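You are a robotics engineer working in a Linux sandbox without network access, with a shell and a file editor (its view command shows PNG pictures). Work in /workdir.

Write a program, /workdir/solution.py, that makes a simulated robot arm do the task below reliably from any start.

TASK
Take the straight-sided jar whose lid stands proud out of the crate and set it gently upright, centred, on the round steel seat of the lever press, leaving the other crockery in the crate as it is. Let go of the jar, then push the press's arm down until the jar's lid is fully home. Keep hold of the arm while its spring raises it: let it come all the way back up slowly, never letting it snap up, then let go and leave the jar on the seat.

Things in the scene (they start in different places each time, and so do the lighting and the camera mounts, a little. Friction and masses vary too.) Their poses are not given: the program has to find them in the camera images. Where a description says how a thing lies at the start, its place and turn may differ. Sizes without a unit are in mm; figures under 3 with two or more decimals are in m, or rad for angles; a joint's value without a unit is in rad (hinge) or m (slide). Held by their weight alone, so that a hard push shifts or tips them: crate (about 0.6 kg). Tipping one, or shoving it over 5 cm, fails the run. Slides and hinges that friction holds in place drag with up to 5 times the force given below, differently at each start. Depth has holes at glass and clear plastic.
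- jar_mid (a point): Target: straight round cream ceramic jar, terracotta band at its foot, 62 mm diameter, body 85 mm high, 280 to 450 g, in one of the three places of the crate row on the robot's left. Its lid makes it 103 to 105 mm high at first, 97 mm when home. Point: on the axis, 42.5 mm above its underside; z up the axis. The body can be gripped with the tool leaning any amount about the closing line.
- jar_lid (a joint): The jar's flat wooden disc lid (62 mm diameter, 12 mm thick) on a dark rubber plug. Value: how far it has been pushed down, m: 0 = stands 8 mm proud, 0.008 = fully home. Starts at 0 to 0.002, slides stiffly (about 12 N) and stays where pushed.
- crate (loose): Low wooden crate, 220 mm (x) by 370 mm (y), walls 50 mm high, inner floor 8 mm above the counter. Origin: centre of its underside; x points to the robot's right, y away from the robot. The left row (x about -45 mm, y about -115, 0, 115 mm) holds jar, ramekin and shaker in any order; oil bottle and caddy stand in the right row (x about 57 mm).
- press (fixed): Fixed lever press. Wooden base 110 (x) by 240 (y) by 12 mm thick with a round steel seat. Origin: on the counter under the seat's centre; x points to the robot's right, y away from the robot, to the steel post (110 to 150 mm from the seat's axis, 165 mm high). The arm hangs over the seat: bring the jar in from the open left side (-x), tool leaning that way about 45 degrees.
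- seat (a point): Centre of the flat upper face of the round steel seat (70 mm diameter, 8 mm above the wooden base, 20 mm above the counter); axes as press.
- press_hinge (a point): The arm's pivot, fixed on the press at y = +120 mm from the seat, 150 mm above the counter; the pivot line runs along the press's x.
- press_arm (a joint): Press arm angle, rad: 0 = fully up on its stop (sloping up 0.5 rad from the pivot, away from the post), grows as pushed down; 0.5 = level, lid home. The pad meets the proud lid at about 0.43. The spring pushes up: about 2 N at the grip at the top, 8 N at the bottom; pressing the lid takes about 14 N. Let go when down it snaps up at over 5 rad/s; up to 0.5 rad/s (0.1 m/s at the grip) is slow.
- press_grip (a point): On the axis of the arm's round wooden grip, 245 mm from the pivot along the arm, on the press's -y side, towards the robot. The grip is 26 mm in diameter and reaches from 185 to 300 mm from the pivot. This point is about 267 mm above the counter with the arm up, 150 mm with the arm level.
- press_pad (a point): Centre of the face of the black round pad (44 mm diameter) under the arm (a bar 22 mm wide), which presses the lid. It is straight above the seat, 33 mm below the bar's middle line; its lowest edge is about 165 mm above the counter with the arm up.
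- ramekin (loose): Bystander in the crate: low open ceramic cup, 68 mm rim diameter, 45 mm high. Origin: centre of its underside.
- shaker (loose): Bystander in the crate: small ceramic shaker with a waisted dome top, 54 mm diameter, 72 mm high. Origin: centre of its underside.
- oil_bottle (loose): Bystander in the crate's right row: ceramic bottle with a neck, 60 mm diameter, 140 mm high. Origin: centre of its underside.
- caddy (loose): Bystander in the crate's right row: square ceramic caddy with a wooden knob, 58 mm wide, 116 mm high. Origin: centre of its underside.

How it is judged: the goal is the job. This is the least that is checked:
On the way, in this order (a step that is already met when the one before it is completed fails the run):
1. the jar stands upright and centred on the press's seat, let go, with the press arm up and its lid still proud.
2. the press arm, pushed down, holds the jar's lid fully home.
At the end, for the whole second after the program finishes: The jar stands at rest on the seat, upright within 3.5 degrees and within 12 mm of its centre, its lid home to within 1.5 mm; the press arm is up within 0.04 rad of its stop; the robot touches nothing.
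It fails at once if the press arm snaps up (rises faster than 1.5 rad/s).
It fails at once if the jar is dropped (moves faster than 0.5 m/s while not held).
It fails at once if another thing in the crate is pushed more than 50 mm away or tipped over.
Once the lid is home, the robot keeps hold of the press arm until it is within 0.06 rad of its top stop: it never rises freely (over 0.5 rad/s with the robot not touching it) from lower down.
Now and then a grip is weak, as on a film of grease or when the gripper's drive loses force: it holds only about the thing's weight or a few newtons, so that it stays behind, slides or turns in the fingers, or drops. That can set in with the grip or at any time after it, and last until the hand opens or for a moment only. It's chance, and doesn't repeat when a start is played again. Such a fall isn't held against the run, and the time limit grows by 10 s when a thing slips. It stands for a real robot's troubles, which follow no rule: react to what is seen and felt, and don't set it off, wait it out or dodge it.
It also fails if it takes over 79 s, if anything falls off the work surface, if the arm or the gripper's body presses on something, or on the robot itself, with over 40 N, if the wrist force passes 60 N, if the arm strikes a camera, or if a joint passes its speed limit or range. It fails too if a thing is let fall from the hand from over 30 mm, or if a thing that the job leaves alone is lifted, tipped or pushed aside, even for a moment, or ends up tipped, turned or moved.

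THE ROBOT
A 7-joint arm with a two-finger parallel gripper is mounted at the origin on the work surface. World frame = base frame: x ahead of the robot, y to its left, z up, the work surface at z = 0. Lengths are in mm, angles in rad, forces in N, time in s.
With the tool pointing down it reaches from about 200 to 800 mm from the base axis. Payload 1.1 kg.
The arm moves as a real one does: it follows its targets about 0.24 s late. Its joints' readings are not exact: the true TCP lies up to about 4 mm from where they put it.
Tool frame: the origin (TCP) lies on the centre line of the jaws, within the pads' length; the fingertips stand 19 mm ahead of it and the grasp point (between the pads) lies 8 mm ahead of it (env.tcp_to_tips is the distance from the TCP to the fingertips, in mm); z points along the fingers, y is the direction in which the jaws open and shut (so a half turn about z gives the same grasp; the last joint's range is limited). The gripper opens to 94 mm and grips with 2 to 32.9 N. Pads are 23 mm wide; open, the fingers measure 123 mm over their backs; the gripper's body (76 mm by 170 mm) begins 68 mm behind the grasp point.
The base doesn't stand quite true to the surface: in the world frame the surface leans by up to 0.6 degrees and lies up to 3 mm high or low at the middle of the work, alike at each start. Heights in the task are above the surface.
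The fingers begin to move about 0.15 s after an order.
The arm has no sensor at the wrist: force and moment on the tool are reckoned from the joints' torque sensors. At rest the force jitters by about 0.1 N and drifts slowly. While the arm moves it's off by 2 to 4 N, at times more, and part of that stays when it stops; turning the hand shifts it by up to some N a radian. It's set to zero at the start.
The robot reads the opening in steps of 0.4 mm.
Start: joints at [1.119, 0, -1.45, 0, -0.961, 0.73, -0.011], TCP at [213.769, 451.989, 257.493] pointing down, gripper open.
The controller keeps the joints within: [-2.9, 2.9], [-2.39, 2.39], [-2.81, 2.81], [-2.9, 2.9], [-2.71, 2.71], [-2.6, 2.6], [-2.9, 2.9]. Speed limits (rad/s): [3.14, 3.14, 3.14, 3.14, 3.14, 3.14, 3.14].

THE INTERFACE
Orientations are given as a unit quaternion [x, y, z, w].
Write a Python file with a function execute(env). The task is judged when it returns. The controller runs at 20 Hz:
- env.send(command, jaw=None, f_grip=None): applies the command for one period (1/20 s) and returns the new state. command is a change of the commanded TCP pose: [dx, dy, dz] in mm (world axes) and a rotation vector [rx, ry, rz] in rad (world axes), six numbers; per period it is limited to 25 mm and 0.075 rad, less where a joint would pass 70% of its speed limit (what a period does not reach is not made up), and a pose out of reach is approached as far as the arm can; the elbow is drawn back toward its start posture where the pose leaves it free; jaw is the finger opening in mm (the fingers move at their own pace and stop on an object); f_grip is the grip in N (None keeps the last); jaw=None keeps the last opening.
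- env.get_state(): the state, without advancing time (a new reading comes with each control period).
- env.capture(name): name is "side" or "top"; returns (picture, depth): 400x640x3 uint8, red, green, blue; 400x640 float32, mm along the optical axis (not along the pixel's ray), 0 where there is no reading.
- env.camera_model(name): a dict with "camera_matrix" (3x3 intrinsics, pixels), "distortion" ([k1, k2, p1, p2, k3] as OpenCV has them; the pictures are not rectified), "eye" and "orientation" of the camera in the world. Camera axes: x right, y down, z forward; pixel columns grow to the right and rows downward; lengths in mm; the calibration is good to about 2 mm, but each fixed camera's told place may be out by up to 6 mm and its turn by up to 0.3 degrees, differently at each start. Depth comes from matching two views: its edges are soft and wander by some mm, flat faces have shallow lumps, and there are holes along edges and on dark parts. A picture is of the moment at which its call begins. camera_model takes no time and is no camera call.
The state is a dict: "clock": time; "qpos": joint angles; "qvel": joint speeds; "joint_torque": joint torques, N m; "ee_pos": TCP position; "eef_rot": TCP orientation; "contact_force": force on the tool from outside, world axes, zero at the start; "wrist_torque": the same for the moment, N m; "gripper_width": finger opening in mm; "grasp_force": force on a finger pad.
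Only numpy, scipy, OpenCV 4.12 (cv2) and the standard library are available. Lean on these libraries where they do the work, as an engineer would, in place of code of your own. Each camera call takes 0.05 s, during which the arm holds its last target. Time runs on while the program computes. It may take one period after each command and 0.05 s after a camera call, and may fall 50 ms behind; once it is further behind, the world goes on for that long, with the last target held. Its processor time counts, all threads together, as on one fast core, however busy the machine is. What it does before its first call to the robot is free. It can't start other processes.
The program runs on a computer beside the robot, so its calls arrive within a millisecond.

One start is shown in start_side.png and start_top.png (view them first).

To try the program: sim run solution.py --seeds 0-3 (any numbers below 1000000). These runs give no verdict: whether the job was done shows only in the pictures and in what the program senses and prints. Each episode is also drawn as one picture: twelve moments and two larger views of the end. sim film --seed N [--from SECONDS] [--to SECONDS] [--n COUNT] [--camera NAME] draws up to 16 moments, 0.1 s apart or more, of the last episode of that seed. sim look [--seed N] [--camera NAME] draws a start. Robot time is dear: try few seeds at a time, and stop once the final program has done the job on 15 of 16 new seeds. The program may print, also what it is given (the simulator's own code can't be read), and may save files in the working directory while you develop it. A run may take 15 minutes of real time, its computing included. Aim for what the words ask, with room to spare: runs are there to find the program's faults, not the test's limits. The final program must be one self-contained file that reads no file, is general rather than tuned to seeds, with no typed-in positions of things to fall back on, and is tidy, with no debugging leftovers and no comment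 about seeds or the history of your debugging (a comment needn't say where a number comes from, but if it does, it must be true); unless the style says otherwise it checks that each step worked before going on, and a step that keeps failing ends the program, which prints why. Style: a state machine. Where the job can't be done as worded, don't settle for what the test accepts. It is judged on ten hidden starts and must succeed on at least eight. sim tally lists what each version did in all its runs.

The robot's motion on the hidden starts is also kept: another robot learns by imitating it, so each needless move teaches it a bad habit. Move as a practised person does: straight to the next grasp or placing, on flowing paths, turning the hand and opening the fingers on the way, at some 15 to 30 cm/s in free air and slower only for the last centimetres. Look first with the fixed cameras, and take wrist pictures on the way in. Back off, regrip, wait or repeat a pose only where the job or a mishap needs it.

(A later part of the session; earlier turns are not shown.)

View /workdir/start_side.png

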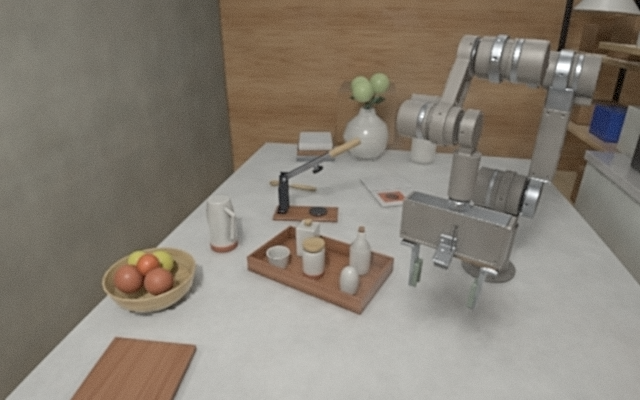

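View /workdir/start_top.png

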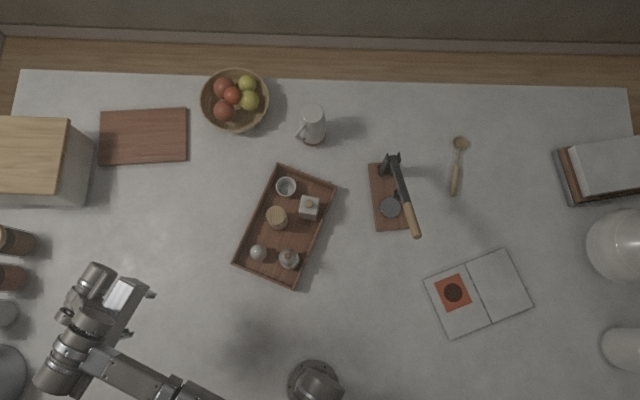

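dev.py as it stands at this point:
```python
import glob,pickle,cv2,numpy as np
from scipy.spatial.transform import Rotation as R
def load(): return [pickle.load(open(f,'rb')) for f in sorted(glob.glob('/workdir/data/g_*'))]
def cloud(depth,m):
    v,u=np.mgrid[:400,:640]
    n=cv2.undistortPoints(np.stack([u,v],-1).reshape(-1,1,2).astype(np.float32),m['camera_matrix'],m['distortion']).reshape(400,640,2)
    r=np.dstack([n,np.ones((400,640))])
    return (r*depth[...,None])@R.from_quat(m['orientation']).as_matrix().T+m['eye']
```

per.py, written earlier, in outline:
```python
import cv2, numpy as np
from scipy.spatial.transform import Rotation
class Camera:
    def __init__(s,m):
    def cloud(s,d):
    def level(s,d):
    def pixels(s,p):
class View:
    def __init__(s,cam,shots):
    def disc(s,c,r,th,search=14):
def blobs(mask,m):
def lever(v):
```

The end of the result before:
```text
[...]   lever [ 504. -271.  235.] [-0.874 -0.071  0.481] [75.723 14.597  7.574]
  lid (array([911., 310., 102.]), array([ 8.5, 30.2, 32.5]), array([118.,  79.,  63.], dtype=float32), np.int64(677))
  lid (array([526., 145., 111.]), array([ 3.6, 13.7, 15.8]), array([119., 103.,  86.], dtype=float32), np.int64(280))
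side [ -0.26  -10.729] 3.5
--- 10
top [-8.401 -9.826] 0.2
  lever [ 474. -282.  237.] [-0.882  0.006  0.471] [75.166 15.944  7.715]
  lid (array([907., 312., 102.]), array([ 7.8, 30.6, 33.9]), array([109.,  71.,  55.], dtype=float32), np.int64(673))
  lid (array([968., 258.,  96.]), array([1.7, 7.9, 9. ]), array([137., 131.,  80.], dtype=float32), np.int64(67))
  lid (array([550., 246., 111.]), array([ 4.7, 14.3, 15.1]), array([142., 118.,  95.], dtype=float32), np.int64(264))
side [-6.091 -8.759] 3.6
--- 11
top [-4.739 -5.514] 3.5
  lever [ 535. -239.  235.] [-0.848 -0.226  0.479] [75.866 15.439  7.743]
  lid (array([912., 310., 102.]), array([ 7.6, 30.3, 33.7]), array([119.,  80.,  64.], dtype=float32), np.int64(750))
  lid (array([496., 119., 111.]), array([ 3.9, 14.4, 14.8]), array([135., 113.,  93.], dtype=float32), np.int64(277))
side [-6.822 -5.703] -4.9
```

```bash
cd /workdir; cat > t2.py <<'E'
from dev import load
from per import *
np.set_printoptions(suppress=True,precision=1,linewidth=200)
T=[];PP=[]
for i,d in enumerate(load()):
    V={}
    for c in('top','side'):
        cam=Camera(d[c+'_m']); co=cam.level(d[c][0][1]); V[c]=View(cam,d[c])
    v=V['top']
    c,a,sv,p=[l for l in lever(v) if l[1][2]>.4][0]
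    y=-a*[1,1,0];y/=np.linalg.norm(y);x=np.cross(y,UP)
    s=(p-c)@a; end=np.percentile(s,99.5)
    # axis crossing
    seat=c+a*(end-300); seat=seat-120*y; seat[2]=20
    s2,q=v.disc(seat,35,8,20); s3,q3=V['side'].disc(s2,35,8,20)
    l=[l for l in lids(v) if 12<l[1][1] and l[1][2]<18][0][0].astype(float); l[2]=112
    l2,ql=v.disc(l,31,12); l3,ql3=V['side'].disc(l2,31,12,20)
    F=np.c_[x,y,UP]
    pl=(p-s2*[1,1,0])@F; PP.append(pl)
    print(i,'seat',s2[:2],'yaw %.0f'%np.degrees(np.arctan2(y[1],y[0])),'init',((seat-s2)@F)[:2],'%.2f'%q,'side',(s3-s2)[:2],'%.2f'%q3,'| lid',(l-l2)[:2],'%.2f'%ql,(l3-l2)[:2],'%.2f'%ql3,'jar in press',((l2-s2)@F)[:2])
    col=[]
    for vv,cc,r,th in((v,s2,35,8),(V['side'],s3,35,8),(v,l2,31,12),(V['side'],l3,31,12)):
        X,Y=np.meshgrid(np.arange(-80,80.),np.arange(-80,80.))
        im=cv2.remap(vv.rgb,vv.cam.pixels(cc-UP*th/2+X[...,None]*x-Y[...,None]*y),None,cv2.INTER_CUBIC)
        im=np.ascontiguousarray((im*1.4).clip(0,255).astype('u1')[...,::-1])
        for t in np.arange(0,6.28,.3): im[int(round(80+r*np.sin(t))),int(round(80+r*np.cos(t)))]=(0,0,255)
        col.append(im)
    T.append(np.vstack(col))
cv2.imwrite('a.png',np.hstack(T))
p=np.vstack(PP)-[0,120,150]; s=-p[:,1]*np.cos(.5)+p[:,2]*np.sin(.5); n=p[:,1]*np.sin(.5)+p[:,2]*np.cos(.5)
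for s0 in range(0,320,20):
    k=(s>s0)&(s<s0+20)
    if k.sum()>3: print(s0,k.sum(),np.percentile(p[k,0],[2,50,98]),np.percentile(n[k],[10,50,90]))
E
python3 t2.py
```

View /workdir/a.png

```text
0 seat [ 570.7 -269.1] yaw 13 init [-2.   0.4] 0.84 side [-4. -2.] 0.55 | lid [-6. -5.] 0.81 [-9.  1.] 0.63 jar in press [-380.6  195.7]
1 seat [ 483.4 -137.8] yaw 5 init [0.1 1. ] 0.56 side [  3. -12.] 0.68 | lid [-4. -3.] 0.87 [  4. -17.] 0.71 jar in press [-338.3   55.3]
2 seat [ 554. -227.] yaw -4 init [-1.  -0.1] 0.80 side [ 5. -4.] 0.59 | lid [-6. -3.] 0.85 [ 0. -8.] 0.68 jar in press [-418.5  -83. ]
3 seat [ 533.4 -198.9] yaw -0 init [2. 0.] 0.61 side [ 0. -1.] 0.57 | lid [-5. -4.] 0.87 [ 0. -3.] 0.70 jar in press [-469.8  -15.4]
4 seat [ 559.9 -194.2] yaw -3 init [-1.  -0.1] 0.55 side [2. 3.] 0.59 | lid [-6. -5.] 0.86 [0. 0.] 0.61 jar in press [-403.7  -75.8]
5 seat [ 522.3 -118.2] yaw -1 init [1. 1.] 0.43 side [ 5. -3.] 0.58 | lid [-3. -7.] 0.86 [ 5. -9.] 0.62 jar in press [-355.3  -80.3]
6 seat [ 613.1 -214.9] yaw 4 init [0. 0.] 0.89 side [-1. -4.] 0.50 | lid [-4. -7.] 0.87 [-4. -9.] 0.69 jar in press [-546.2  -90.3]
7 seat [ 504.5 -302.5] yaw 17 init [-2.9  0.9] 0.80 side [ 0. -2.] 0.54 | lid [-5. -7.] 0.93 [-6.  1.] 0.63 jar in press [-595.5  226.9]
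8 seat [ 571.1 -100.2] yaw 15 init [0. 0.] 0.53 side [4. 2.] 0.64 | lid [-4. -6.] 0.81 [ 4. -2.] 0.65 jar in press [-431.3   37.6]
9 seat [ 535.  -270.5] yaw 5 init [-1.9  1.2] 0.73 side [-3.  3.] 0.53 | lid [-3. -4.] 0.77 [ 4. -5.] 0.69 jar in press [-418.6   27.8]
10 seat [ 510.9 -284.7] yaw -0 init [-2.  2.] 0.81 side [14.  1.] 0.48 | lid [-5. -6.] 0.89 [13. -4.] 0.61 jar in press [-536.9   40.7]
11 seat [ 569.  -229.7] yaw 15 init [0.3 1. ] 0.76 side [ 4. -3.] 0.44 | lid [-5. -2.] 0.79 [-1. -6.] 0.51 jar in press [-356.4   24.6]
20 188 [-7.4 -0.1  8.5] [ 6.4  8.2 10.1]
40 374 [-8.8 -1.  12. ] [1.3 7.6 9.3]
60 423 [-9.4 -0.6 16.3] [-7.2  7.5  9.5]
80 488 [-10.2  -0.7  18.9] [-11.3   7.3   9.8]
100 631 [-15.6  -4.1  20.4] [-26.3   5.3   9.8]
120 844 [-15.6  -6.1  20.1] [-28.   -0.8  10. ]
140 641 [-12.4  -3.   20.1] [-20.6   6.3  10.1]
160 592 [-10.5  -1.7  24.9] [-19.7   7.3  10.2]
180 605 [-9.7 -1.6 23.4] [-20.3   7.7  11. ]
200 611 [-10.2  -2.2  28.6] [-25.7   7.8  11.4]
220 642 [-10.8  -2.4  24.7] [-17.8   8.7  12.1]
240 678 [-10.4  -2.4  23.3] [-20.    8.7  12.1]
260 680 [-10.2  -2.4  20.2] [-22.6   8.4  12.2]
280 842 [-10.4  -2.2  12.5] [-10.4   7.4  11.7]
300 29 [-5.7  0.1  4.7] [0.4 4.5 8. ]
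```

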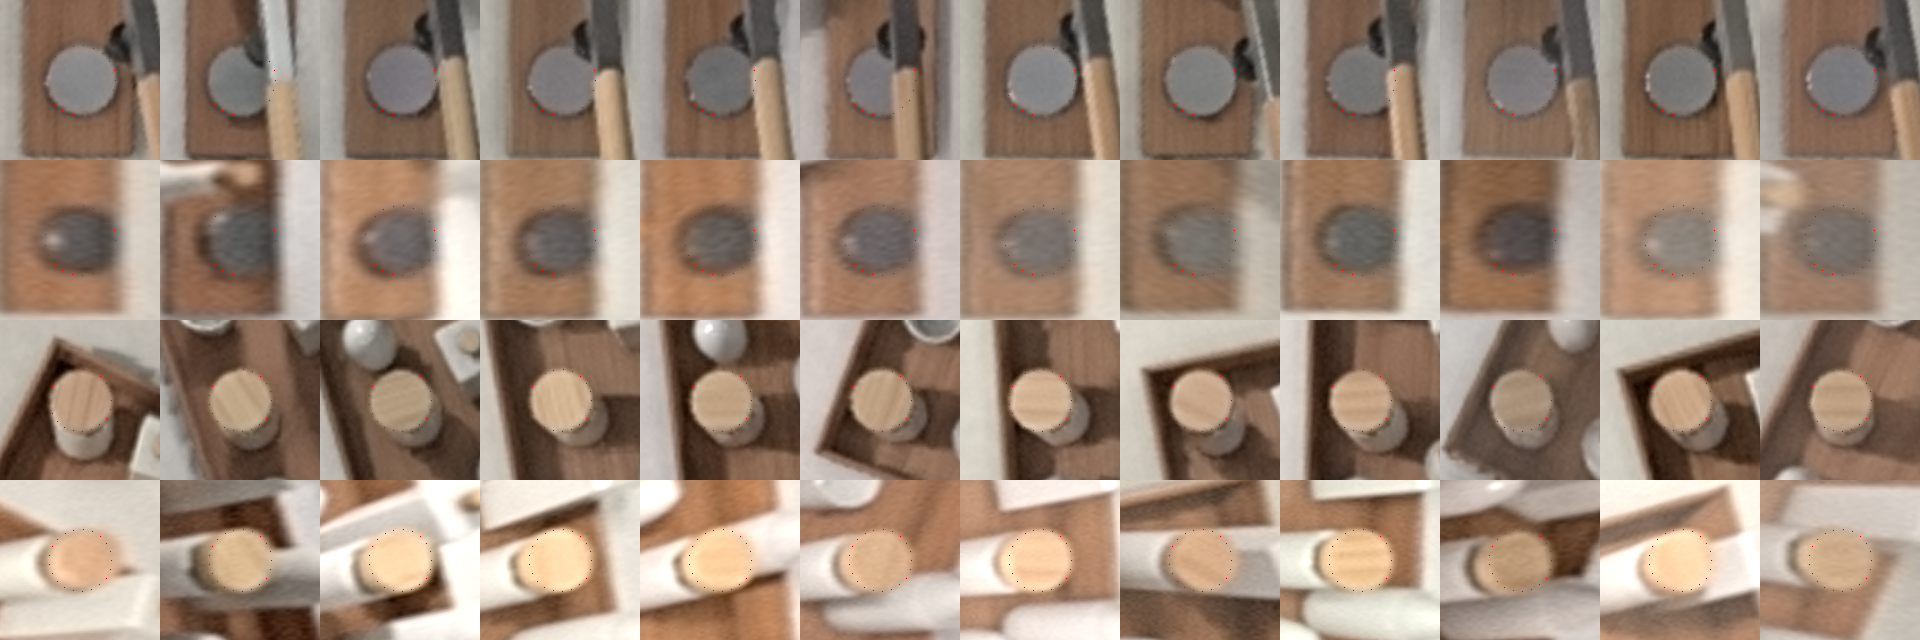

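```bash
cd /workdir; cat > solution.py <<'E'
"""Set the jar from the crate on the lever press, press its lid home and ease the lever back up.

Lengths are in mm, angles in rad, forces in N. Everything is planned in the counter frame:
the world frame levelled so that the counter is z = 0.
"""
from dataclasses import dataclass

import cv2
import numpy as np
from scipy import ndimage
from scipy.interpolate import BSpline
from scipy.optimize import minimize
from scipy.spatial.transform import Rotation

DT = 0.05
UP = np.array([0.0, 0.0, 1.0])
FLAT = np.array([1.0, 1.0, 0.0])

# The things
JAR_RADIUS, JAR_HEIGHT, LID_THICKNESS = 31.0, 104.0, 12.0
CRATE_FLOOR, CRATE_WALL = 8.0, 50.0
SEAT_RADIUS, SEAT_HEIGHT, SEAT_THICKNESS = 35.0, 20.0, 8.0
HINGE = np.array([0.0, 120.0, 150.0])
LEVER_SLOPE, LEVER_LENGTH, LEVER_RADIUS = 0.5, 300.0, 13.0

# The grasps
OPEN, LEVER_OPEN, GRIP_FORCE = 94.0, 70.0, 32.0
JAR_LEAN = np.radians(45)
JAR_HOLD_HEIGHT = 64.0      # where the pads meet the jar, above its underside
JAR_HOLD_AHEAD = 3.0        # the jar's axis ahead of the TCP
LEVER_LEAN = np.radians(52)
LEVER_HOLD = 265.0          # from the pivot
LEVER_HOLD_AHEAD = -3.0
LEVER_TAKE_UP = 0.03        # the jaws close this far down, clear of the lever's top stop

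# The motion
SPEED, ACCELERATION, TURN_RATE = 280.0, 650.0, 1.1
TOUCH_SPEED = 14.0
MARGIN, LEAST_CLEARANCE = 32.0, 5.0
BUMP_FORCE = 18.0


class Failure(Exception):
    """The job cannot go on."""


def unit(v):
    return v / np.linalg.norm(v)


def smoothstep(x):
    x = np.clip(x, 0.0, 1.0)
    return x * x * (3 - 2 * x)


def heading(angle):
    return np.array([np.cos(angle), np.sin(angle), 0.0])


def box_points(low, high, step):
    """Points on the faces of a box."""
    axes = [np.linspace(a, b, int(np.ceil((b - a) / step)) + 1) for a, b in zip(low, high)]
    points = np.stack(np.meshgrid(*axes), -1).reshape(-1, 3)
    return points[(np.isclose(points, low) | np.isclose(points, high)).any(1)]


def cylinder_points(radius, low, high, step):
    """Points on the wall of a cylinder about z."""
    turns = np.linspace(0, 2 * np.pi, int(2 * np.pi * radius / step) + 1, endpoint=False)
    turn, z = np.meshgrid(turns, np.linspace(low, high, int((high - low) / step) + 2))
    return np.c_[radius * np.cos(turn.ravel()), radius * np.sin(turn.ravel()), z.ravel()]


@dataclass
class Pose:
    pos: np.ndarray
    rot: Rotation

    def axis(self, i):
        return self.rot.as_matrix()[:, i]

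    def shifted(self, offset):
        return Pose(self.pos + offset, self.rot)

    def to_outer(self, points):
        return self.rot.apply(points) + self.pos

    def to_inner(self, points):
        return self.rot.inv().apply(points - self.pos)


def counter_frame(plane):
    """The counter's pose in the world, from its plane z = a x + b y + c."""
    return Pose(plane[2] * UP, Rotation.from_rotvec([plane[1], -plane[0], 0.0]))


def tool_pose(point, x_axis, z_axis, ahead):
    """The tool pose with these axes that has `point` this far ahead of the TCP."""
    axes = np.c_[x_axis, np.cross(z_axis, x_axis), z_axis]
    return Pose(point - ahead * z_axis, Rotation.from_matrix(axes))


def jar_grasp(foot, bearing):
    """The leaning grasp of a jar standing at `foot`, the fingers pointing along `bearing`."""
    sin, cos = np.sin(JAR_LEAN), np.cos(JAR_LEAN)
    return tool_pose(foot + JAR_HOLD_HEIGHT * UP, cos * heading(bearing) + sin * UP,
                     sin * heading(bearing) - cos * UP, JAR_HOLD_AHEAD)


def hand_points(opening):
    """The hand's surface in the tool frame: fingers, body, camera bracket and wrist."""
    finger = box_points([-11.5, opening / 2, -66], [11.5, opening / 2 + 14.5, 19], 13)
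    return np.vstack([finger, finger * [1, -1, 1],
                      box_points([-22, -85, -155], [22, 85, -66], 23),
                      box_points([-54, -14, -92], [-22, 14, -57], 18),
                      cylinder_points(22, -240, -175, 30), cylinder_points(55, -310, -250, 40)])


class Press:
    """The press's geometry about its seat; `bearing` is the direction of its x axis."""

    def __init__(self, seat, bearing):
        self.seat, self.bearing = seat, bearing
        self.frame = Pose(seat * FLAT, Rotation.from_rotvec(bearing * UP))

    def lever(self, angle):
        """The lever's frame: origin at the pivot, -y along the lever, z the way it rises."""
        pitch = Rotation.from_rotvec([angle - LEVER_SLOPE, 0.0, 0.0])
        return Pose(self.frame.to_outer(HINGE), self.frame.rot * pitch)

    def lever_grasp(self, angle):
        """One finger lies over the grip, so holding it down does not depend on friction."""
        lever = self.lever(angle)
        z_axis = np.sin(LEVER_LEAN) * lever.axis(0) - np.cos(LEVER_LEAN) * lever.axis(2)
        return tool_pose(lever.to_outer([0.0, -LEVER_HOLD, 0.0]), -lever.axis(1), z_axis,
                         LEVER_HOLD_AHEAD)

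    def lever_angle(self, tcp):
        """The lever angle at which `lever_grasp` puts the TCP here."""
        def dip(point):
            _, y, z = self.lever(0.0).to_inner(point)
            return np.arctan2(-z, -y)
        return dip(tcp) - dip(self.lever_grasp(0.0).pos)

    def points(self):
        """The surface of the post, the raised lever and its pad."""
        bar = box_points([-11, -LEVER_LENGTH, -11], [11, 0, 11], 4)
        pad = np.vstack([cylinder_points(r, -33, -20, 4) for r in (22, 15, 8)]) - [0, HINGE[1], 0]
        post = box_points([-24, 108, 12], [24, 150, 168], 4)
        return np.vstack([self.lever(0.0).to_outer(np.vstack([bar, pad])), self.frame.to_outer(post)])


# ---------------------------------------------------------------- seeing

class Camera:
    """A fixed camera, levelled on the counter as that camera sees it."""

    def __init__(self, env, name):
        self.env, self.name = env, name
        model = env.camera_model(name)
        self.matrix, self.distortion = np.array(model["camera_matrix"]), np.array(model["distortion"])
        self.pose = Pose(np.array(model["eye"], float), Rotation.from_quat(model["orientation"]))
        depth = env.capture(name)[1]
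        rows, cols = np.indices(depth.shape, np.float32)
        ideal = cv2.undistortPoints(np.dstack([cols, rows]).reshape(-1, 1, 2), self.matrix, self.distortion)
        rays = np.c_[ideal[:, 0], np.ones(depth.size)].reshape(*depth.shape, 3)
        self.plane = self._fit_counter((rays * depth[..., None])[::4, ::4].reshape(-1, 3))
        counter = counter_frame(self.plane)
        self.pose = Pose(counter.to_inner(self.pose.pos), counter.rot.inv() * self.pose.rot)
        self.rays = (rays @ self.pose.rot.as_matrix().T).astype(np.float32)

    def _fit_counter(self, seen):
        points = self.pose.to_outer(seen)
        in_reach = (np.hypot(points[:, 0], points[:, 1]) < 800) & (points[:, 0] > 100)
        points = points[in_reach & (abs(points[:, 2]) < 25)]
        terms, flat = np.c_[points[:, :2], np.ones(len(points))], slice(None)
        for tolerance in (12, 8, 6, 6):
            plane = np.linalg.lstsq(terms[flat], points[flat, 2], rcond=None)[0]
            flat = abs(terms @ plane - points[:, 2]) < tolerance
        return plane

    def pixels(self, points):
        seen = (points - self.pose.pos) @ self.pose.rot.as_matrix()
        ideal = seen[..., :2] / seen[..., 2:]
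        r2 = (ideal ** 2).sum(-1, keepdims=True)
        k1, k2, _, _, k3 = self.distortion
        bent = ideal * (1 + r2 * (k1 + r2 * (k2 + r2 * k3)))
        return (bent * np.diag(self.matrix)[:2] + self.matrix[:2, 2]).astype(np.float32)

    def look(self, count=1):
        return View(self, [self.env.capture(self.name) for _ in range(count)])


class View:
    """The mean of some pictures from one camera, with a 3D point for each pixel."""

    def __init__(self, camera, shots):
        self.camera = camera
        self.colour = sum(picture.astype(np.float32) for picture, _ in shots) / len(shots)
        readings = sum((depth > 0).astype(np.float32) for _, depth in shots)
        depth = sum(depth for _, depth in shots) / np.where(readings > 0, readings, np.nan)
        self.points = camera.rays * depth[..., None] + camera.pose.pos.astype(np.float32)
        self.height = np.ascontiguousarray(self.points[..., 2])

    def blobs(self, mask, least):
        """The pixel indices of each large enough patch of `mask`."""
        labels, _ = ndimage.label(mask)
        return [at for at in ndimage.value_indices(labels, ignore_value=0).values() if len(at[0]) >= least]

    def fit_disc(self, guess, radius, thickness, search):
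        """Find a level disc by its outline. Returns its top's centre and the share of outline seen."""
        size = int(radius + search + 6)
        y, x = np.mgrid[-size:size + 1, -size:size + 1].astype(float)
        at = self.camera.pixels(np.dstack([x, y, np.full_like(x, -thickness / 2)]) + guess)
        patch = np.log(cv2.remap(self.colour, at, None, cv2.INTER_CUBIC).clip(0) + 8)
        light = patch.mean(2, keepdims=True)
        patch = cv2.GaussianBlur(np.dstack([light / 2, 2 * (patch - light)]), (0, 0), 1.5)
        gx, gy = cv2.Sobel(patch, -1, 1, 0) / 8, cv2.Sobel(patch, -1, 0, 1) / 8
        xx, xy, yy = (gx * gx).sum(2), (gx * gy).sum(2), (gy * gy).sum(2)
        covered = cv2.remap(self.height, at, None, cv2.INTER_NEAREST) > guess[2] + 30
        weight = ~ndimage.maximum_filter(covered, 7) / np.sqrt((xx + yy + 4e-4) * (xx + yy + 4e-6))
        x, y = x[search:-search, search:-search], y[search:-search, search:-search]
        turn, ring = np.arctan2(y, x), np.exp(-0.5 * ((np.hypot(x, y) - radius) / 1.2) ** 2)
        score = sum(cv2.matchTemplate(np.float32(edges * weight), np.float32(radial * ring / ring.sum()),
                                      cv2.TM_CCORR)
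                    for edges, radial in ((xx - yy, np.cos(2 * turn)), (2 * xy, np.sin(2 * turn))))
        row, col = np.unravel_index(score.argmax(), score.shape)
        return guess + [col - search, row - search, 0.0], float(score.max())

    def heights_on(self, centre, radius):
        """The heights seen along the rays through a level disc."""
        y, x = np.mgrid[-radius:radius + 1:3, -radius:radius + 1:3]
        at = self.camera.pixels(np.dstack([x, y, np.zeros_like(x)]) + centre)
        return cv2.remap(self.height, at, None, cv2.INTER_NEAREST)[np.hypot(x, y) <= radius]

    def find_lid(self, guess, search):
        """The centre of the lid's top near `guess`, at its measured height, or None."""
        centre, outline = self.fit_disc(guess, JAR_RADIUS, LID_THICKNESS, search)
        heights = self.heights_on(centre, 22)
        heights = heights[(heights > guess[2] - 45) & (heights < guess[2] + 15)]
        if outline < 0.3 or len(heights) < 25:
            return None
        ray = centre - self.camera.pose.pos
        return centre + ray * (np.median(heights) - centre[2]) / ray[2]


def warmth(colour):
    return (colour[..., 0] - colour[..., 2]) / (colour.sum(-1) + 1)


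def find_press(top):
    """The press as the top view shows it: the sloping lever first, then the seat under it."""
    for blob in top.blobs((top.height > 170) & (top.height < 330), 150):
        points = top.points[blob].astype(float)
        middle = points.mean(0)
        _, spread, axes = np.linalg.svd(points - middle, full_matrices=False)
        length, width, _ = spread / np.sqrt(len(points))
        along = axes[0] * np.sign(axes[0, 2])
        if not (55 < length < 100 and width < 24 and abs(np.arcsin(along[2]) - LEVER_SLOPE) < 0.12):
            continue
        hinge = middle + along * (np.percentile((points - middle) @ along, 99.5) - LEVER_LENGTH)
        guess = hinge * FLAT + HINGE[1] * unit(along * FLAT) + SEAT_HEIGHT * UP
        seat, outline = top.fit_disc(guess, SEAT_RADIUS, SEAT_THICKNESS, 14)
        if outline > 0.25:
            return Press(seat, np.arctan2(along[0], -along[1]))
    return None


def find_standing_jar(top):
    """The centre of the jar's lid in the top view: a lone, flat, wooden disc at the jar's height."""
    mask = (abs(top.height - JAR_HEIGHT - CRATE_FLOOR) < 20) & (warmth(top.colour) > 0.08)
    found = []
    for blob in top.blobs(ndimage.binary_closing(mask), 120):
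        points = top.points[blob]
        middle = np.nanmedian(points, 0).astype(float)
        spread = np.nanstd(points[:, :2], 0)
        if np.hypot(*middle[:2]) < 850 and spread.min() > 10 and spread.max() < 21:
            centre, outline = top.fit_disc(middle, JAR_RADIUS, LID_THICKNESS, 14)
            if outline > 0.5:
                found.append((outline, centre))
    return top.find_lid(max(found, key=lambda f: f[0])[1], 6) if found else None


def fuse(side, centre, radius, thickness):
    """Average a disc's place in the top view with the side view's, whose mounting error is its own."""
    other, outline = side.fit_disc(centre, radius, thickness, 22)
    return centre + 0.45 * (other - centre) if outline > 0.35 else centre


# ---------------------------------------------------------------- planning

class Obstacles:
    """The distance to the nearest thing standing on the counter, on a voxel grid."""
    CELL = 5.0

    def __init__(self, standing, press, places):
        self.low = np.r_[np.min(places, 0)[:2] - 300, 0.0]
        high = np.r_[np.max(places, 0)[:2] + 300, 350.0]
        self.shape = ((high - self.low) / self.CELL).astype(int)
        solid = np.zeros(self.shape, bool)
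        solid[self._cells(standing)] = True
        solid = np.logical_or.accumulate(solid[..., ::-1], axis=2)[..., ::-1]
        solid[self._cells(press.points())] = True
        self.field = ndimage.distance_transform_edt(~solid, self.CELL).astype(np.float32)
        self.jar = None

    def _cells(self, points):
        cells = np.rint((points - self.low) / self.CELL).astype(int)
        return tuple(cells[((cells >= 0) & (cells < self.shape)).all(1)].T)

    def distance(self, points, order=1):
        flat = points.reshape(-1, 3)
        distance = ndimage.map_coordinates(self.field, ((flat - self.low) / self.CELL).T, order=order,
                                           cval=10 * MARGIN, output=float)
        if self.jar is not None:
            offset = flat - self.jar
            beside = np.hypot(offset[:, 0], offset[:, 1]) - JAR_RADIUS
            above = offset[:, 2] - JAR_HEIGHT
            to_jar = np.hypot(beside.clip(0), above.clip(0)) + np.maximum(beside, above).clip(None, 0)
            distance = np.minimum(distance, to_jar)
        return distance.reshape(points.shape[:-1])

    def crowding(self, points):
        """A penalty on coming within the margin, and its gradient for each point."""
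        near = self.distance(points, order=0) < MARGIN + self.CELL
        distance = self.distance(points[near])
        slope = (self.distance(points[near][:, None] + 0.2 * np.eye(3)) - distance[:, None]) / 0.2
        depth = (1 - distance / MARGIN).clip(0)
        gradient = np.zeros_like(points)
        gradient[near] = -3 / MARGIN * depth[:, None] ** 2 * slope
        return (depth ** 3).sum(), gradient


def standing_points(top, press, lid, hand):
    """The top view's points of things to keep clear of, without the robot, the press and the jar."""
    points = top.points[(top.height > 28) & (top.height < 230)].astype(float)
    x, y, _ = press.frame.to_inner(points).T
    on_press = (abs(x) < 62) & (abs(y) < 190)
    eye = top.camera.pose.pos
    at_lid_level = eye + (points - eye) * ((lid[2] - eye[2]) / (points[:, 2:] - eye[2]))
    on_jar = np.minimum(np.linalg.norm((at_lid_level - lid)[:, :2], axis=1),
                        np.linalg.norm((points - lid)[:, :2], axis=1)) < JAR_RADIUS + 9
    on_hand = (abs(hand.to_inner(points) - [0, 0, -130]) < [80, 110, 170]).all(1)
    points = points[~(on_press | on_jar | on_hand)]
    points[:, 2] = points[:, 2].clip(CRATE_WALL)    # depth rounds the thin walls off
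    return points


class Path:
    """A smooth tool path: a B-spline for the TCP, with the hand turning over a part of it."""
    FREE = 4

    def __init__(self, start, goal, leave, arrive, turning):
        """`leave` and `arrive` are the control points next to each end, as offsets from that end."""
        self.start, self.goal, self.turning = start, goal, turning
        self.turn = (goal.rot * start.rot.inv()).as_rotvec()
        self.head = np.array([start.pos] + [start.pos + offset for offset in leave])
        self.tail = np.array([goal.pos + offset for offset in arrive] + [goal.pos])
        count = len(self.head) + self.FREE + len(self.tail)
        self.basis = BSpline(np.r_[0, 0, 0, np.linspace(0, 1, count - 2), 1, 1, 1], np.eye(count), 3)
        self.controls, self.clearance = None, -np.inf

    def rotations(self, u):
        share = smoothstep((u - self.turning[0]) / (self.turning[1] - self.turning[0]))
        return Rotation.from_rotvec(np.multiply.outer(share, self.turn)) * self.start.rot

    def pose(self, u):
        return Pose(self.basis(u) @ self.controls, self.rotations(u))

    def bend_around(self, obstacles, body, bulges, lowest):
        """Relax a bulging first guess into the smoothest path that keeps `body` clear."""
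        u = np.linspace(0, 1, 45)
        basis = self.basis(u)
        swept = body @ self.rotations(u).as_matrix().transpose(0, 2, 1)
        steps = np.diff(np.eye(basis.shape[1]), axis=0)
        bends = np.diff(steps, axis=0)
        stiffness = 2e-3 * (bends.T @ bends + 0.5 * steps.T @ steps)
        free = slice(len(self.head), -len(self.tail))

        def assemble(values):
            return np.vstack([self.head, values.reshape(-1, 3) * MARGIN, self.tail])

        def cost(values):
            controls = assemble(values)
            crowding, push = obstacles.crowding(swept + (basis @ controls)[:, None])
            gradient = 2 * stiffness @ controls + basis.T @ push.sum(1)
            return (controls * (stiffness @ controls)).sum() + crowding, gradient[free].ravel() * MARGIN

        line = np.linspace(self.head[-1], self.tail[0], self.FREE + 2)[1:-1]
        bounds = [(None, None), (None, None), (lowest / MARGIN, None)] * self.FREE
        for bulge in bulges:
            controls = assemble(minimize(cost, (line + bulge).ravel() / MARGIN, jac=True, bounds=bounds,
                                         options={"maxfun": 40, "ftol": 1e-4}).x)
            clearance = obstacles.distance(swept + (basis @ controls)[:, None]).min()
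            if clearance > self.clearance:
                self.controls, self.clearance = controls, clearance
            if self.clearance > 1.5 * LEAST_CLEARANCE:
                break
        return self

    def schedule(self, end_speed=0.0):
        """The spline parameter for each period: brisk in the open, slower in bends and at the ends."""
        u = np.linspace(0, 1, 300)
        points, rotations = self.basis(u) @ self.controls, self.rotations(u)
        moved = np.linalg.norm(np.diff(points, axis=0), axis=1)
        turned = (rotations[1:] * rotations[:-1].inv()).magnitude()
        step = np.hypot(moved, turned * SPEED / TURN_RATE) + 1e-6
        gone = np.r_[0, np.cumsum(step)]
        bend = np.linalg.norm(np.gradient(np.gradient(points, gone, axis=0), gone, axis=0), axis=1)
        speed = np.minimum(SPEED, np.sqrt(ACCELERATION / (bend + 1e-9)))
        speed = np.minimum(speed, 3.5 * np.minimum(1.5 * gone, gone[-1] - gone) + max(end_speed, 35.0))
        speed[0], speed[-1] = 0.0, end_speed
        gain = 2 * ACCELERATION * gone
        square = np.minimum(np.minimum.accumulate(speed ** 2 - gain) + gain,
                            np.minimum.accumulate((speed ** 2 + gain)[::-1])[::-1] - gain)
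        speed = np.sqrt(square.clip(0))
        time = np.r_[0, np.cumsum(2 * step / (speed[1:] + speed[:-1]))]
        return np.interp(np.arange(DT, time[-1] + DT, DT), time, u)


# ---------------------------------------------------------------- moving

class Arm:
    """Commands and readings in the counter frame."""

    def __init__(self, env, counter):
        self.env, self.counter = env, counter
        self.jaw = OPEN
        self._read(env.get_state())
        self.target = self.pose

    def _read(self, state):
        to_counter = self.counter.rot.inv()
        self.pose = Pose(self.counter.to_inner(state["ee_pos"]),
                         to_counter * Rotation.from_quat(state["eef_rot"]))
        self.force = to_counter.apply(state["contact_force"])
        self.width, self.grip, self.clock = state["gripper_width"], state["grasp_force"], state["clock"]

    def step(self, target=None):
        """Command a pose for one period; without one, hold the last."""
        target = target or self.target
        shift = target.pos - self.target.pos
        turn = (target.rot * self.target.rot.inv()).as_rotvec()
        share = 1 / max(1.0, np.linalg.norm(shift) / 24, np.linalg.norm(turn) / 0.072)
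        shift, turn = share * shift, share * turn
        self.target = Pose(self.target.pos + shift, Rotation.from_rotvec(turn) * self.target.rot)
        command = self.counter.rot.apply([shift, turn]).ravel()
        self._read(self.env.send(command, jaw=self.jaw, f_grip=GRIP_FORCE))

    def hold_until(self, done, timeout):
        end = self.clock + timeout
        while not done() and self.clock < end:
            self.step()
        return done()

    def lag(self):
        return np.linalg.norm(self.pose.pos - self.target.pos)


# ---------------------------------------------------------------- the job

class Job:
    """The state machine. Each state is a method that returns the next state."""

    def __init__(self, env):
        self.top, self.side = Camera(env, "top"), Camera(env, "side")
        self.arm = Arm(env, counter_frame((self.top.plane + self.side.plane) / 2))

    def run(self):
        state = self.look
        while state:
            print(f"{self.arm.clock:5.1f} s  {state.__name__}")
            state = state()

    def follow(self, path, end_speed=0.0):
        if path.clearance < LEAST_CLEARANCE:
            raise Failure(f"no clear path {path.clearance}")
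        print("clearance", path.clearance)
        for u in path.schedule(end_speed):
            yield u, path.pose(u)

    def look(self):
        top, side = self.top.look(3), self.side.look(2)
        seen, lid = find_press(top), find_standing_jar(top)
        if seen is None or lid is None:
            raise Failure("not found")
        self.seat_seen = seen.seat
        self.press = Press(fuse(side, seen.seat, SEAT_RADIUS, SEAT_THICKNESS), seen.bearing)
        self.lid_error = lid[2] - JAR_HEIGHT - CRATE_FLOOR
        lid_fused = fuse(side, lid * FLAT + (JAR_HEIGHT + CRATE_FLOOR) * UP, JAR_RADIUS, LID_THICKNESS)
        self.foot = lid_fused - JAR_HEIGHT * UP
        standing = standing_points(top, seen, lid, self.arm.pose) + (lid_fused - lid) * FLAT
        self.obstacles = Obstacles(standing, self.press, [self.foot, self.press.seat])
        return self.reach_jar

    def best_bearing(self, foot, preferred, swing):
        hand = hand_points(OPEN)

        def cost(bearing):
            grasp = jar_grasp(foot, bearing)
            clearance = min(self.obstacles.distance(grasp.to_outer(hand - [0, 0, back])).min()
                            for back in (0, 20, 40))
            overreach = np.hypot(*grasp.to_outer([0, 0, -250])[:2]) - 740
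            return max(0, 22 - clearance) ** 2 + 60 * (bearing - preferred) ** 2 + max(0, overreach) * 2
        return min(preferred + np.linspace(-swing, swing, 15), key=cost)

    def reach_jar(self):
        arm = self.arm
        self.obstacles.jar = None
        self.bearing = self.best_bearing(self.foot, self.press.bearing, 0.9)
        print("bearing", self.bearing - self.press.bearing)
        grasp = jar_grasp(self.foot, self.bearing)
        back = -grasp.axis(2)
        self.obstacles.jar = self.foot
        path = Path(arm.target, grasp, [], [75 * back, 30 * back], (0.0, 0.75))
        path.bend_around(self.obstacles, hand_points(OPEN), [40 * UP, 120 * UP], grasp.pos[2])
        for _, pose in self.follow(path):
            arm.step(pose)
        arm.hold_until(lambda: arm.lag() < 5, 1.0)
        return self.grip_jar

    def grip_jar(self):
        arm = self.arm
        arm.jaw = 0.0
        arm.step()
        self.obstacles.jar = None
        start = arm.target
        bearing = self.best_bearing(self.press.seat, self.press.bearing, 0.35)
        print("bearing", bearing - self.press.bearing)
        goal = jar_grasp(self.press.seat + 5 * UP, bearing)
        jar = start.to_inner(cylinder_points(JAR_RADIUS, 0, JAR_HEIGHT, 16) + self.foot)
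        left = -heading(bearing)
        self.path = Path(start, goal, [20 * UP, 55 * UP], [30 * left + 16 * UP, 12 * UP], (0.2, 0.7))
        self.path.bend_around(self.obstacles, np.vstack([hand_points(2 * JAR_RADIUS), jar]),
                              [130 * UP + 30 * left, 130 * UP - 120 * self.press.frame.axis(1)], goal.pos[2] + 16)
        self.lid_in_hand = start.to_inner(self.foot + JAR_HEIGHT * UP)
        arm.step()
        if not arm.hold_until(lambda: arm.grip > 0.8 * GRIP_FORCE, 1.0):
            raise Failure("no grip")
        return self.carry

    def carry(self):
        arm = self.arm
        wanted, offset, checked = np.zeros(3), np.zeros(3), False
        for u, pose in self.follow(self.path, TOUCH_SPEED):
            offset += 0.2 * (wanted - offset)
            arm.step(pose.shifted(offset))
            if not checked and np.linalg.norm((arm.pose.pos - self.press.seat)[:2]) < 130:
                checked = True
                expected = arm.pose.to_outer(self.lid_in_hand)
                lid = self.top.look().find_lid(expected, 20)
                if lid is not None:
                    wanted = (self.seat_seen - self.press.seat - (lid - expected)) * FLAT
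                    print("in hand", lid - expected, self.lid_error, wanted)
        return self.set_down

    def set_down(self):
        arm = self.arm
        floor = arm.target.pos[2] - 20
        recent = [arm.force[2]]
        while arm.force[2] - np.median(recent[-12:]) < 5.0:
            if arm.target.pos[2] < floor:
                raise Failure("no seat")
            recent.append(arm.force[2])
            arm.step(arm.target.shifted(-TOUCH_SPEED * DT * UP))
        print("touch", arm.pose.pos[2] - self.path.goal.pos[2] + 5)
        arm.step(arm.target.shifted((arm.pose.pos[2] - arm.target.pos[2]) * UP))
        return self.release_jar

    def release_jar(self):
        arm = self.arm
        arm.jaw = OPEN
        arm.step()
        self.obstacles.jar = self.press.seat
        start, goal = arm.target, self.press.lever_grasp(LEVER_TAKE_UP)
        out, back, left = -start.axis(2), -goal.axis(2), -self.press.frame.axis(0)
        self.path = Path(start, goal, [25 * out, 65 * out], [60 * back, 25 * back], (0.25, 0.85))
        self.path.bend_around(self.obstacles, hand_points(OPEN), [50 * left, 120 * left], start.pos[2])
        arm.step()
        arm.hold_until(lambda: arm.width > OPEN - 12, 1.0)
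        return self.reach_lever

    def reach_lever(self):
        arm = self.arm
        checked = False
        for u, pose in self.follow(self.path):
            if u > 0.5:
                arm.jaw = LEVER_OPEN
            arm.step(pose)
            if not checked and u > 0.45:
                checked = True
                lid = self.top.look().find_lid(self.seat_seen + JAR_HEIGHT * UP, 20)
                print("on seat", None if lid is None else lid - self.seat_seen)
        arm.hold_until(lambda: arm.lag() < 5, 1.0)
        return self.grip_lever

    def grip_lever(self):
        arm = self.arm
        self.zero, self.give, self.angle = arm.force, np.zeros(3), LEVER_TAKE_UP
        arm.jaw = 0.0
        if not arm.hold_until(lambda: arm.grip > 0.6 * GRIP_FORCE, 1.5):
            raise Failure("no grip")
        return self.push_down

    def swing(self, rate):
        """Move the hand along the lever's arc for a period, yielding to forces across the arc."""
        arm = self.arm
        self.angle += rate * DT
        lever = self.press.lever(self.angle)
        load = lever.rot.inv().apply(arm.force - self.zero)
        across = (load - load.clip(-5, 5)) * FLAT
        self.give += (0.03 * across).clip(-0.5, 0.5)
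        arm.step(self.press.lever_grasp(self.angle).shifted(lever.rot.apply(self.give)))
        return lever.axis(2) @ (arm.force - self.zero)

    def push_down(self):
        rate, push = 0.0, 0.0
        while push < 36 and self.angle < 0.6:
            rate = min(rate + 0.08, np.clip(3 * (0.39 - self.angle), 0.06, 0.5))
            push = self.swing(rate)
        return self.ease_up

    def ease_up(self):
        rate = 0.0
        while self.angle > LEVER_TAKE_UP:
            rate = min(rate + 0.04, np.clip(3 * (self.angle - LEVER_TAKE_UP), 0.06, 0.33))
            self.swing(-rate)
        push = 0
        while push > -6 and self.angle > -0.06:
            push = self.swing(-0.06)
        return self.release_lever

    def release_lever(self):
        arm = self.arm
        arm.jaw = LEVER_OPEN
        arm.hold_until(lambda: arm.width > 50, 1.0)
        start = arm.target
        for share in smoothstep(np.linspace(0, 1, 14)[1:]):
            arm.step(start.shifted(-70 * share * start.axis(2)))
        arm.hold_until(lambda: arm.lag() < 3, 1.0)
        return None


def execute(env):
    try:
        Job(env).run()
    except Failure as failure:
        print(f"Stopped: {failure}")
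E
cat > shim.py <<'E'

_exec=execute
def execute(env):
    import pickle,time
    log=[];caps=[]
    class E:
        tcp_to_tips=env.tcp_to_tips
        def get_state(s): return env.get_state()
        def camera_model(s,n): return env.camera_model(n)
        def capture(s,n):
            t=env.get_state()['clock'];r=env.capture(n);caps.append((n,t,r));return r
        def send(s,c,jaw=None,f_grip=None):
            import sys
            f=sys._getframe(1);j=None;name=''
            while f:
                o=f.f_locals.get('self')
                if isinstance(o,Job):
                    j=o
                    if f.f_code.co_name!='run': name=f.f_code.co_name
                f=f.f_back
            st=env.send(c,jaw=jaw,f_grip=f_grip)
            log.append(dict(st,name=name,tgt=j.arm.target.pos,pos=j.arm.counter.to_inner(st['ee_pos']),jaw=jaw,ang=getattr(j,'angle',0),zero=getattr(j,'zero',np.zeros(3)),give=np.array(getattr(j,'give',0)),ma=j.press.lever_angle(j.arm.counter.to_inner(st['ee_pos'])),bear=j.press.bearing));return st
    np.set_printoptions(precision=1,suppress=True)
    try: _exec(E())
    finally:
        e=E()
        for n in('top','side','side','side'): e.capture(n)
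        fn='/workdir/logs/%d.pkl'%(time.time_ns()//1000%10**10);print(fn)
        pickle.dump((log,caps,{n:env.camera_model(n) for n in('top','side')}),open(fn,'wb'))
E
mkdir -p logs
cat > off.py <<'E'
import sys,time
from dev import load
import solution as S, numpy as np, cv2
from solution import *
np.set_printoptions(precision=1,suppress=True)
class Fake:
    def __init__(s,d): s.d=d;s.i=0;s.st=dict(d['s']);s.tr=[]
    def camera_model(s,n): return s.d[n+'_m']
    def capture(s,n): s.i+=1;return s.d[n][s.i%3]
    def get_state(s): return s.st
    def send(s,c,jaw=None,f_grip=None):
        st=s.st=dict(s.st);st['ee_pos']=st['ee_pos']+c[:3];st['eef_rot']=(Rotation.from_rotvec(c[3:])*Rotation.from_quat(st['eef_rot'])).as_quat();st['clock']+=.05
        st['gripper_width']=jaw or 62;st['grasp_force']=0 if jaw else 32;s.tr.append(st['ee_pos']);return st
ims=[]
for i,d in enumerate(load()):
    print('--',i);e=Fake(d);t=time.process_time();j=Job(e);T=[time.process_time()-t]
    try:
      for n in('look','reach_jar','grip_jar','carry','release_jar','reach_lever'):
        t=time.process_time();c=j.arm.clock;getattr(j,n)();T+=[(n,round(time.process_time()-t,2),round(j.arm.clock-c,2))]
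    except Failure as f: print(f)
    print(T)
    a=[]
    for cam,sl in((j.top,np.s_[100:340,150:470]),(j.side,np.s_[100:340,200:520])):
        im=cv2.resize(d[cam.name][0][0][...,::-1],None,fx=1.5,fy=1.5)
        for p in cam.pixels(np.array(e.tr)): cv2.circle(im,tuple(np.int32(p*1.5)),1,(0,0,255),-1)
        a.append(im[150:510,int(sl[1].start*1.5):int(sl[1].stop*1.5)])
    ims.append(np.hstack(a))
cv2.imwrite('a.png',np.vstack([np.hstack(ims[i:i+2]) for i in range(0,8,2)]))
E
OMP_NUM_THREADS=1 python3 off.py | tr '\n' ' ' | sed 's/-- /\n/g'
```

View /workdir/a.png

```text

0 bearing 0.3857142857142858 clearance 12.101391968477515 bearing 0.0 clearance 8.709299406518676 clearance 15.894314413083933 on seat None [0.08373130000000006, ('look', 0.28, 0.0), ('reach_jar', 0.03, 3.3), ('grip_jar', 0.03, 0.1), ('carry', 0.01, 2.7), ('release_jar', 0.02, 0.1), ('reach_lever', 0.01, 2.7)] 
1 bearing -0.2571428571428571 clearance 15.714956414520394 bearing 0.0 clearance 7.669228403943188 clearance 15.893945403827466 on seat None [0.05188904999999999, ('look', 0.18, 0.0), ('reach_jar', 0.04, 2.65), ('grip_jar', 0.03, 0.1), ('carry', 0.02, 2.45), ('release_jar', 0.03, 0.1), ('reach_lever', 0.01, 2.7)] 
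2 bearing -0.12857142857142856 clearance 10.34293928838412 bearing 0.0 clearance 6.99868577023907 clearance 15.893174988993458 on seat None [0.0522532, ('look', 0.19, 0.0), ('reach_jar', 0.04, 2.65), ('grip_jar', 0.06, 0.1), ('carry', 0.02, 2.6), ('release_jar', 0.03, 0.1), ('reach_lever', 0.01, 2.7)] 
3 bearing 0.3857142857142859 clearance 15.847167152433563 bearing 0.0 clearance 20.50212590908186 clearance 15.892368163940546 on seat None [0.05439832999999994, ('look', 0.18, 0.0), ('reach_jar', 0.04, 2.7), ('grip_jar', 0.04, 0.1), ('carry', 0.02, 2.7), ('release_jar', 0.03, 0.1), ('reach_lever', 0.02, 2.7)] 
4 bearing 0.9 clearance 13.850405477521502 bearing 0.0 clearance 13.745772394290958 clearance 15.89093728863378 on seat None [0.057818200000000264, ('look', 0.18, 0.0), ('reach_jar', 0.04, 2.95), ('grip_jar', 0.06, 0.1), ('carry', 0.02, 2.85), ('release_jar', 0.03, 0.1), ('reach_lever', 0.02, 2.7)] 
5 bearing 0.25714285714285734 clearance 12.69094080481551 bearing 0.0 clearance 17.76346974949213 clearance 15.890732983608913 on seat None [0.055716170000000176, ('look', 0.19, 0.0), ('reach_jar', 0.04, 2.55), ('grip_jar', 0.03, 0.1), ('carry', 0.01, 2.3), ('release_jar', 0.03, 0.1), ('reach_lever', 0.02, 2.7)] 
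6 bearing -0.5142857142857142 clearance 15.795290625482451 bearing 0.050000000000000044 clearance 19.969537952970217 clearance 15.89805240262168 on seat None [0.05376561000000013, ('look', 0.24, 0.0), ('reach_jar', 0.04, 2.5), ('grip_jar', 0.03, 0.1), ('carry', 0.02, 3.0), ('release_jar', 0.03, 0.1), ('reach_lever', 0.02, 2.75)] 
7 bearing 0.5142857142857143 clearance 11.431861704258694 bearing 0.0 no clear path 3.5463918135783423 [0.052805259999999965, ('look', 0.28, 0.0), ('reach_jar', 0.04, 2.9), ('grip_jar', 0.07, 0.1)] 
8 bearing 0.6428571428571431 clearance 15.483559921226743 bearing 0.0 clearance 17.20583383414866 clearance 15.894919662708489 on seat None [0.05506996999999991, ('look', 0.18, 0.0), ('reach_jar', 0.05, 2.85), ('grip_jar', 0.03, 0.1), ('carry', 0.01, 2.7), ('release_jar', 0.02, 0.1), ('reach_lever', 0.01, 2.7)] 
9 bearing 0.2571428571428571 clearance 15.820460024968597 bearing 0.0 clearance 16.957195469116815 clearance 15.893066975085148 on seat None [0.05054428000000044, ('look', 0.16, 0.0), ('reach_jar', 0.04, 2.85), ('grip_jar', 0.03, 0.1), ('carry', 0.01, 2.55), ('release_jar', 0.03, 0.1), ('reach_lever', 0.01, 2.7)] 
10 bearing -0.5142857142857145 clearance 14.596366314139532 bearing 0.0 clearance 7.462622724045025 clearance 15.891076064862816 on seat None [0.05248089, ('look', 0.2, 0.0), ('reach_jar', 0.04, 2.8), ('grip_jar', 0.06, 0.1), ('carry', 0.01, 3.05), ('release_jar', 0.02, 0.1), ('reach_lever', 0.01, 2.7)] 
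11 bearing 0.12857142857142856 clearance 15.89135073613938 bearing 0.050000000000000044 clearance 19.649119685283758 clearance 15.905269562513595 on seat None [0.04918352999999964, ('look', 0.17, 0.0), ('reach_jar', 0.04, 2.85), ('grip_jar', 0.04, 0.1), ('carry', 0.01, 2.3), ('release_jar', 0.03, 0.1), ('reach_lever', 0.01, 2.75)]
```

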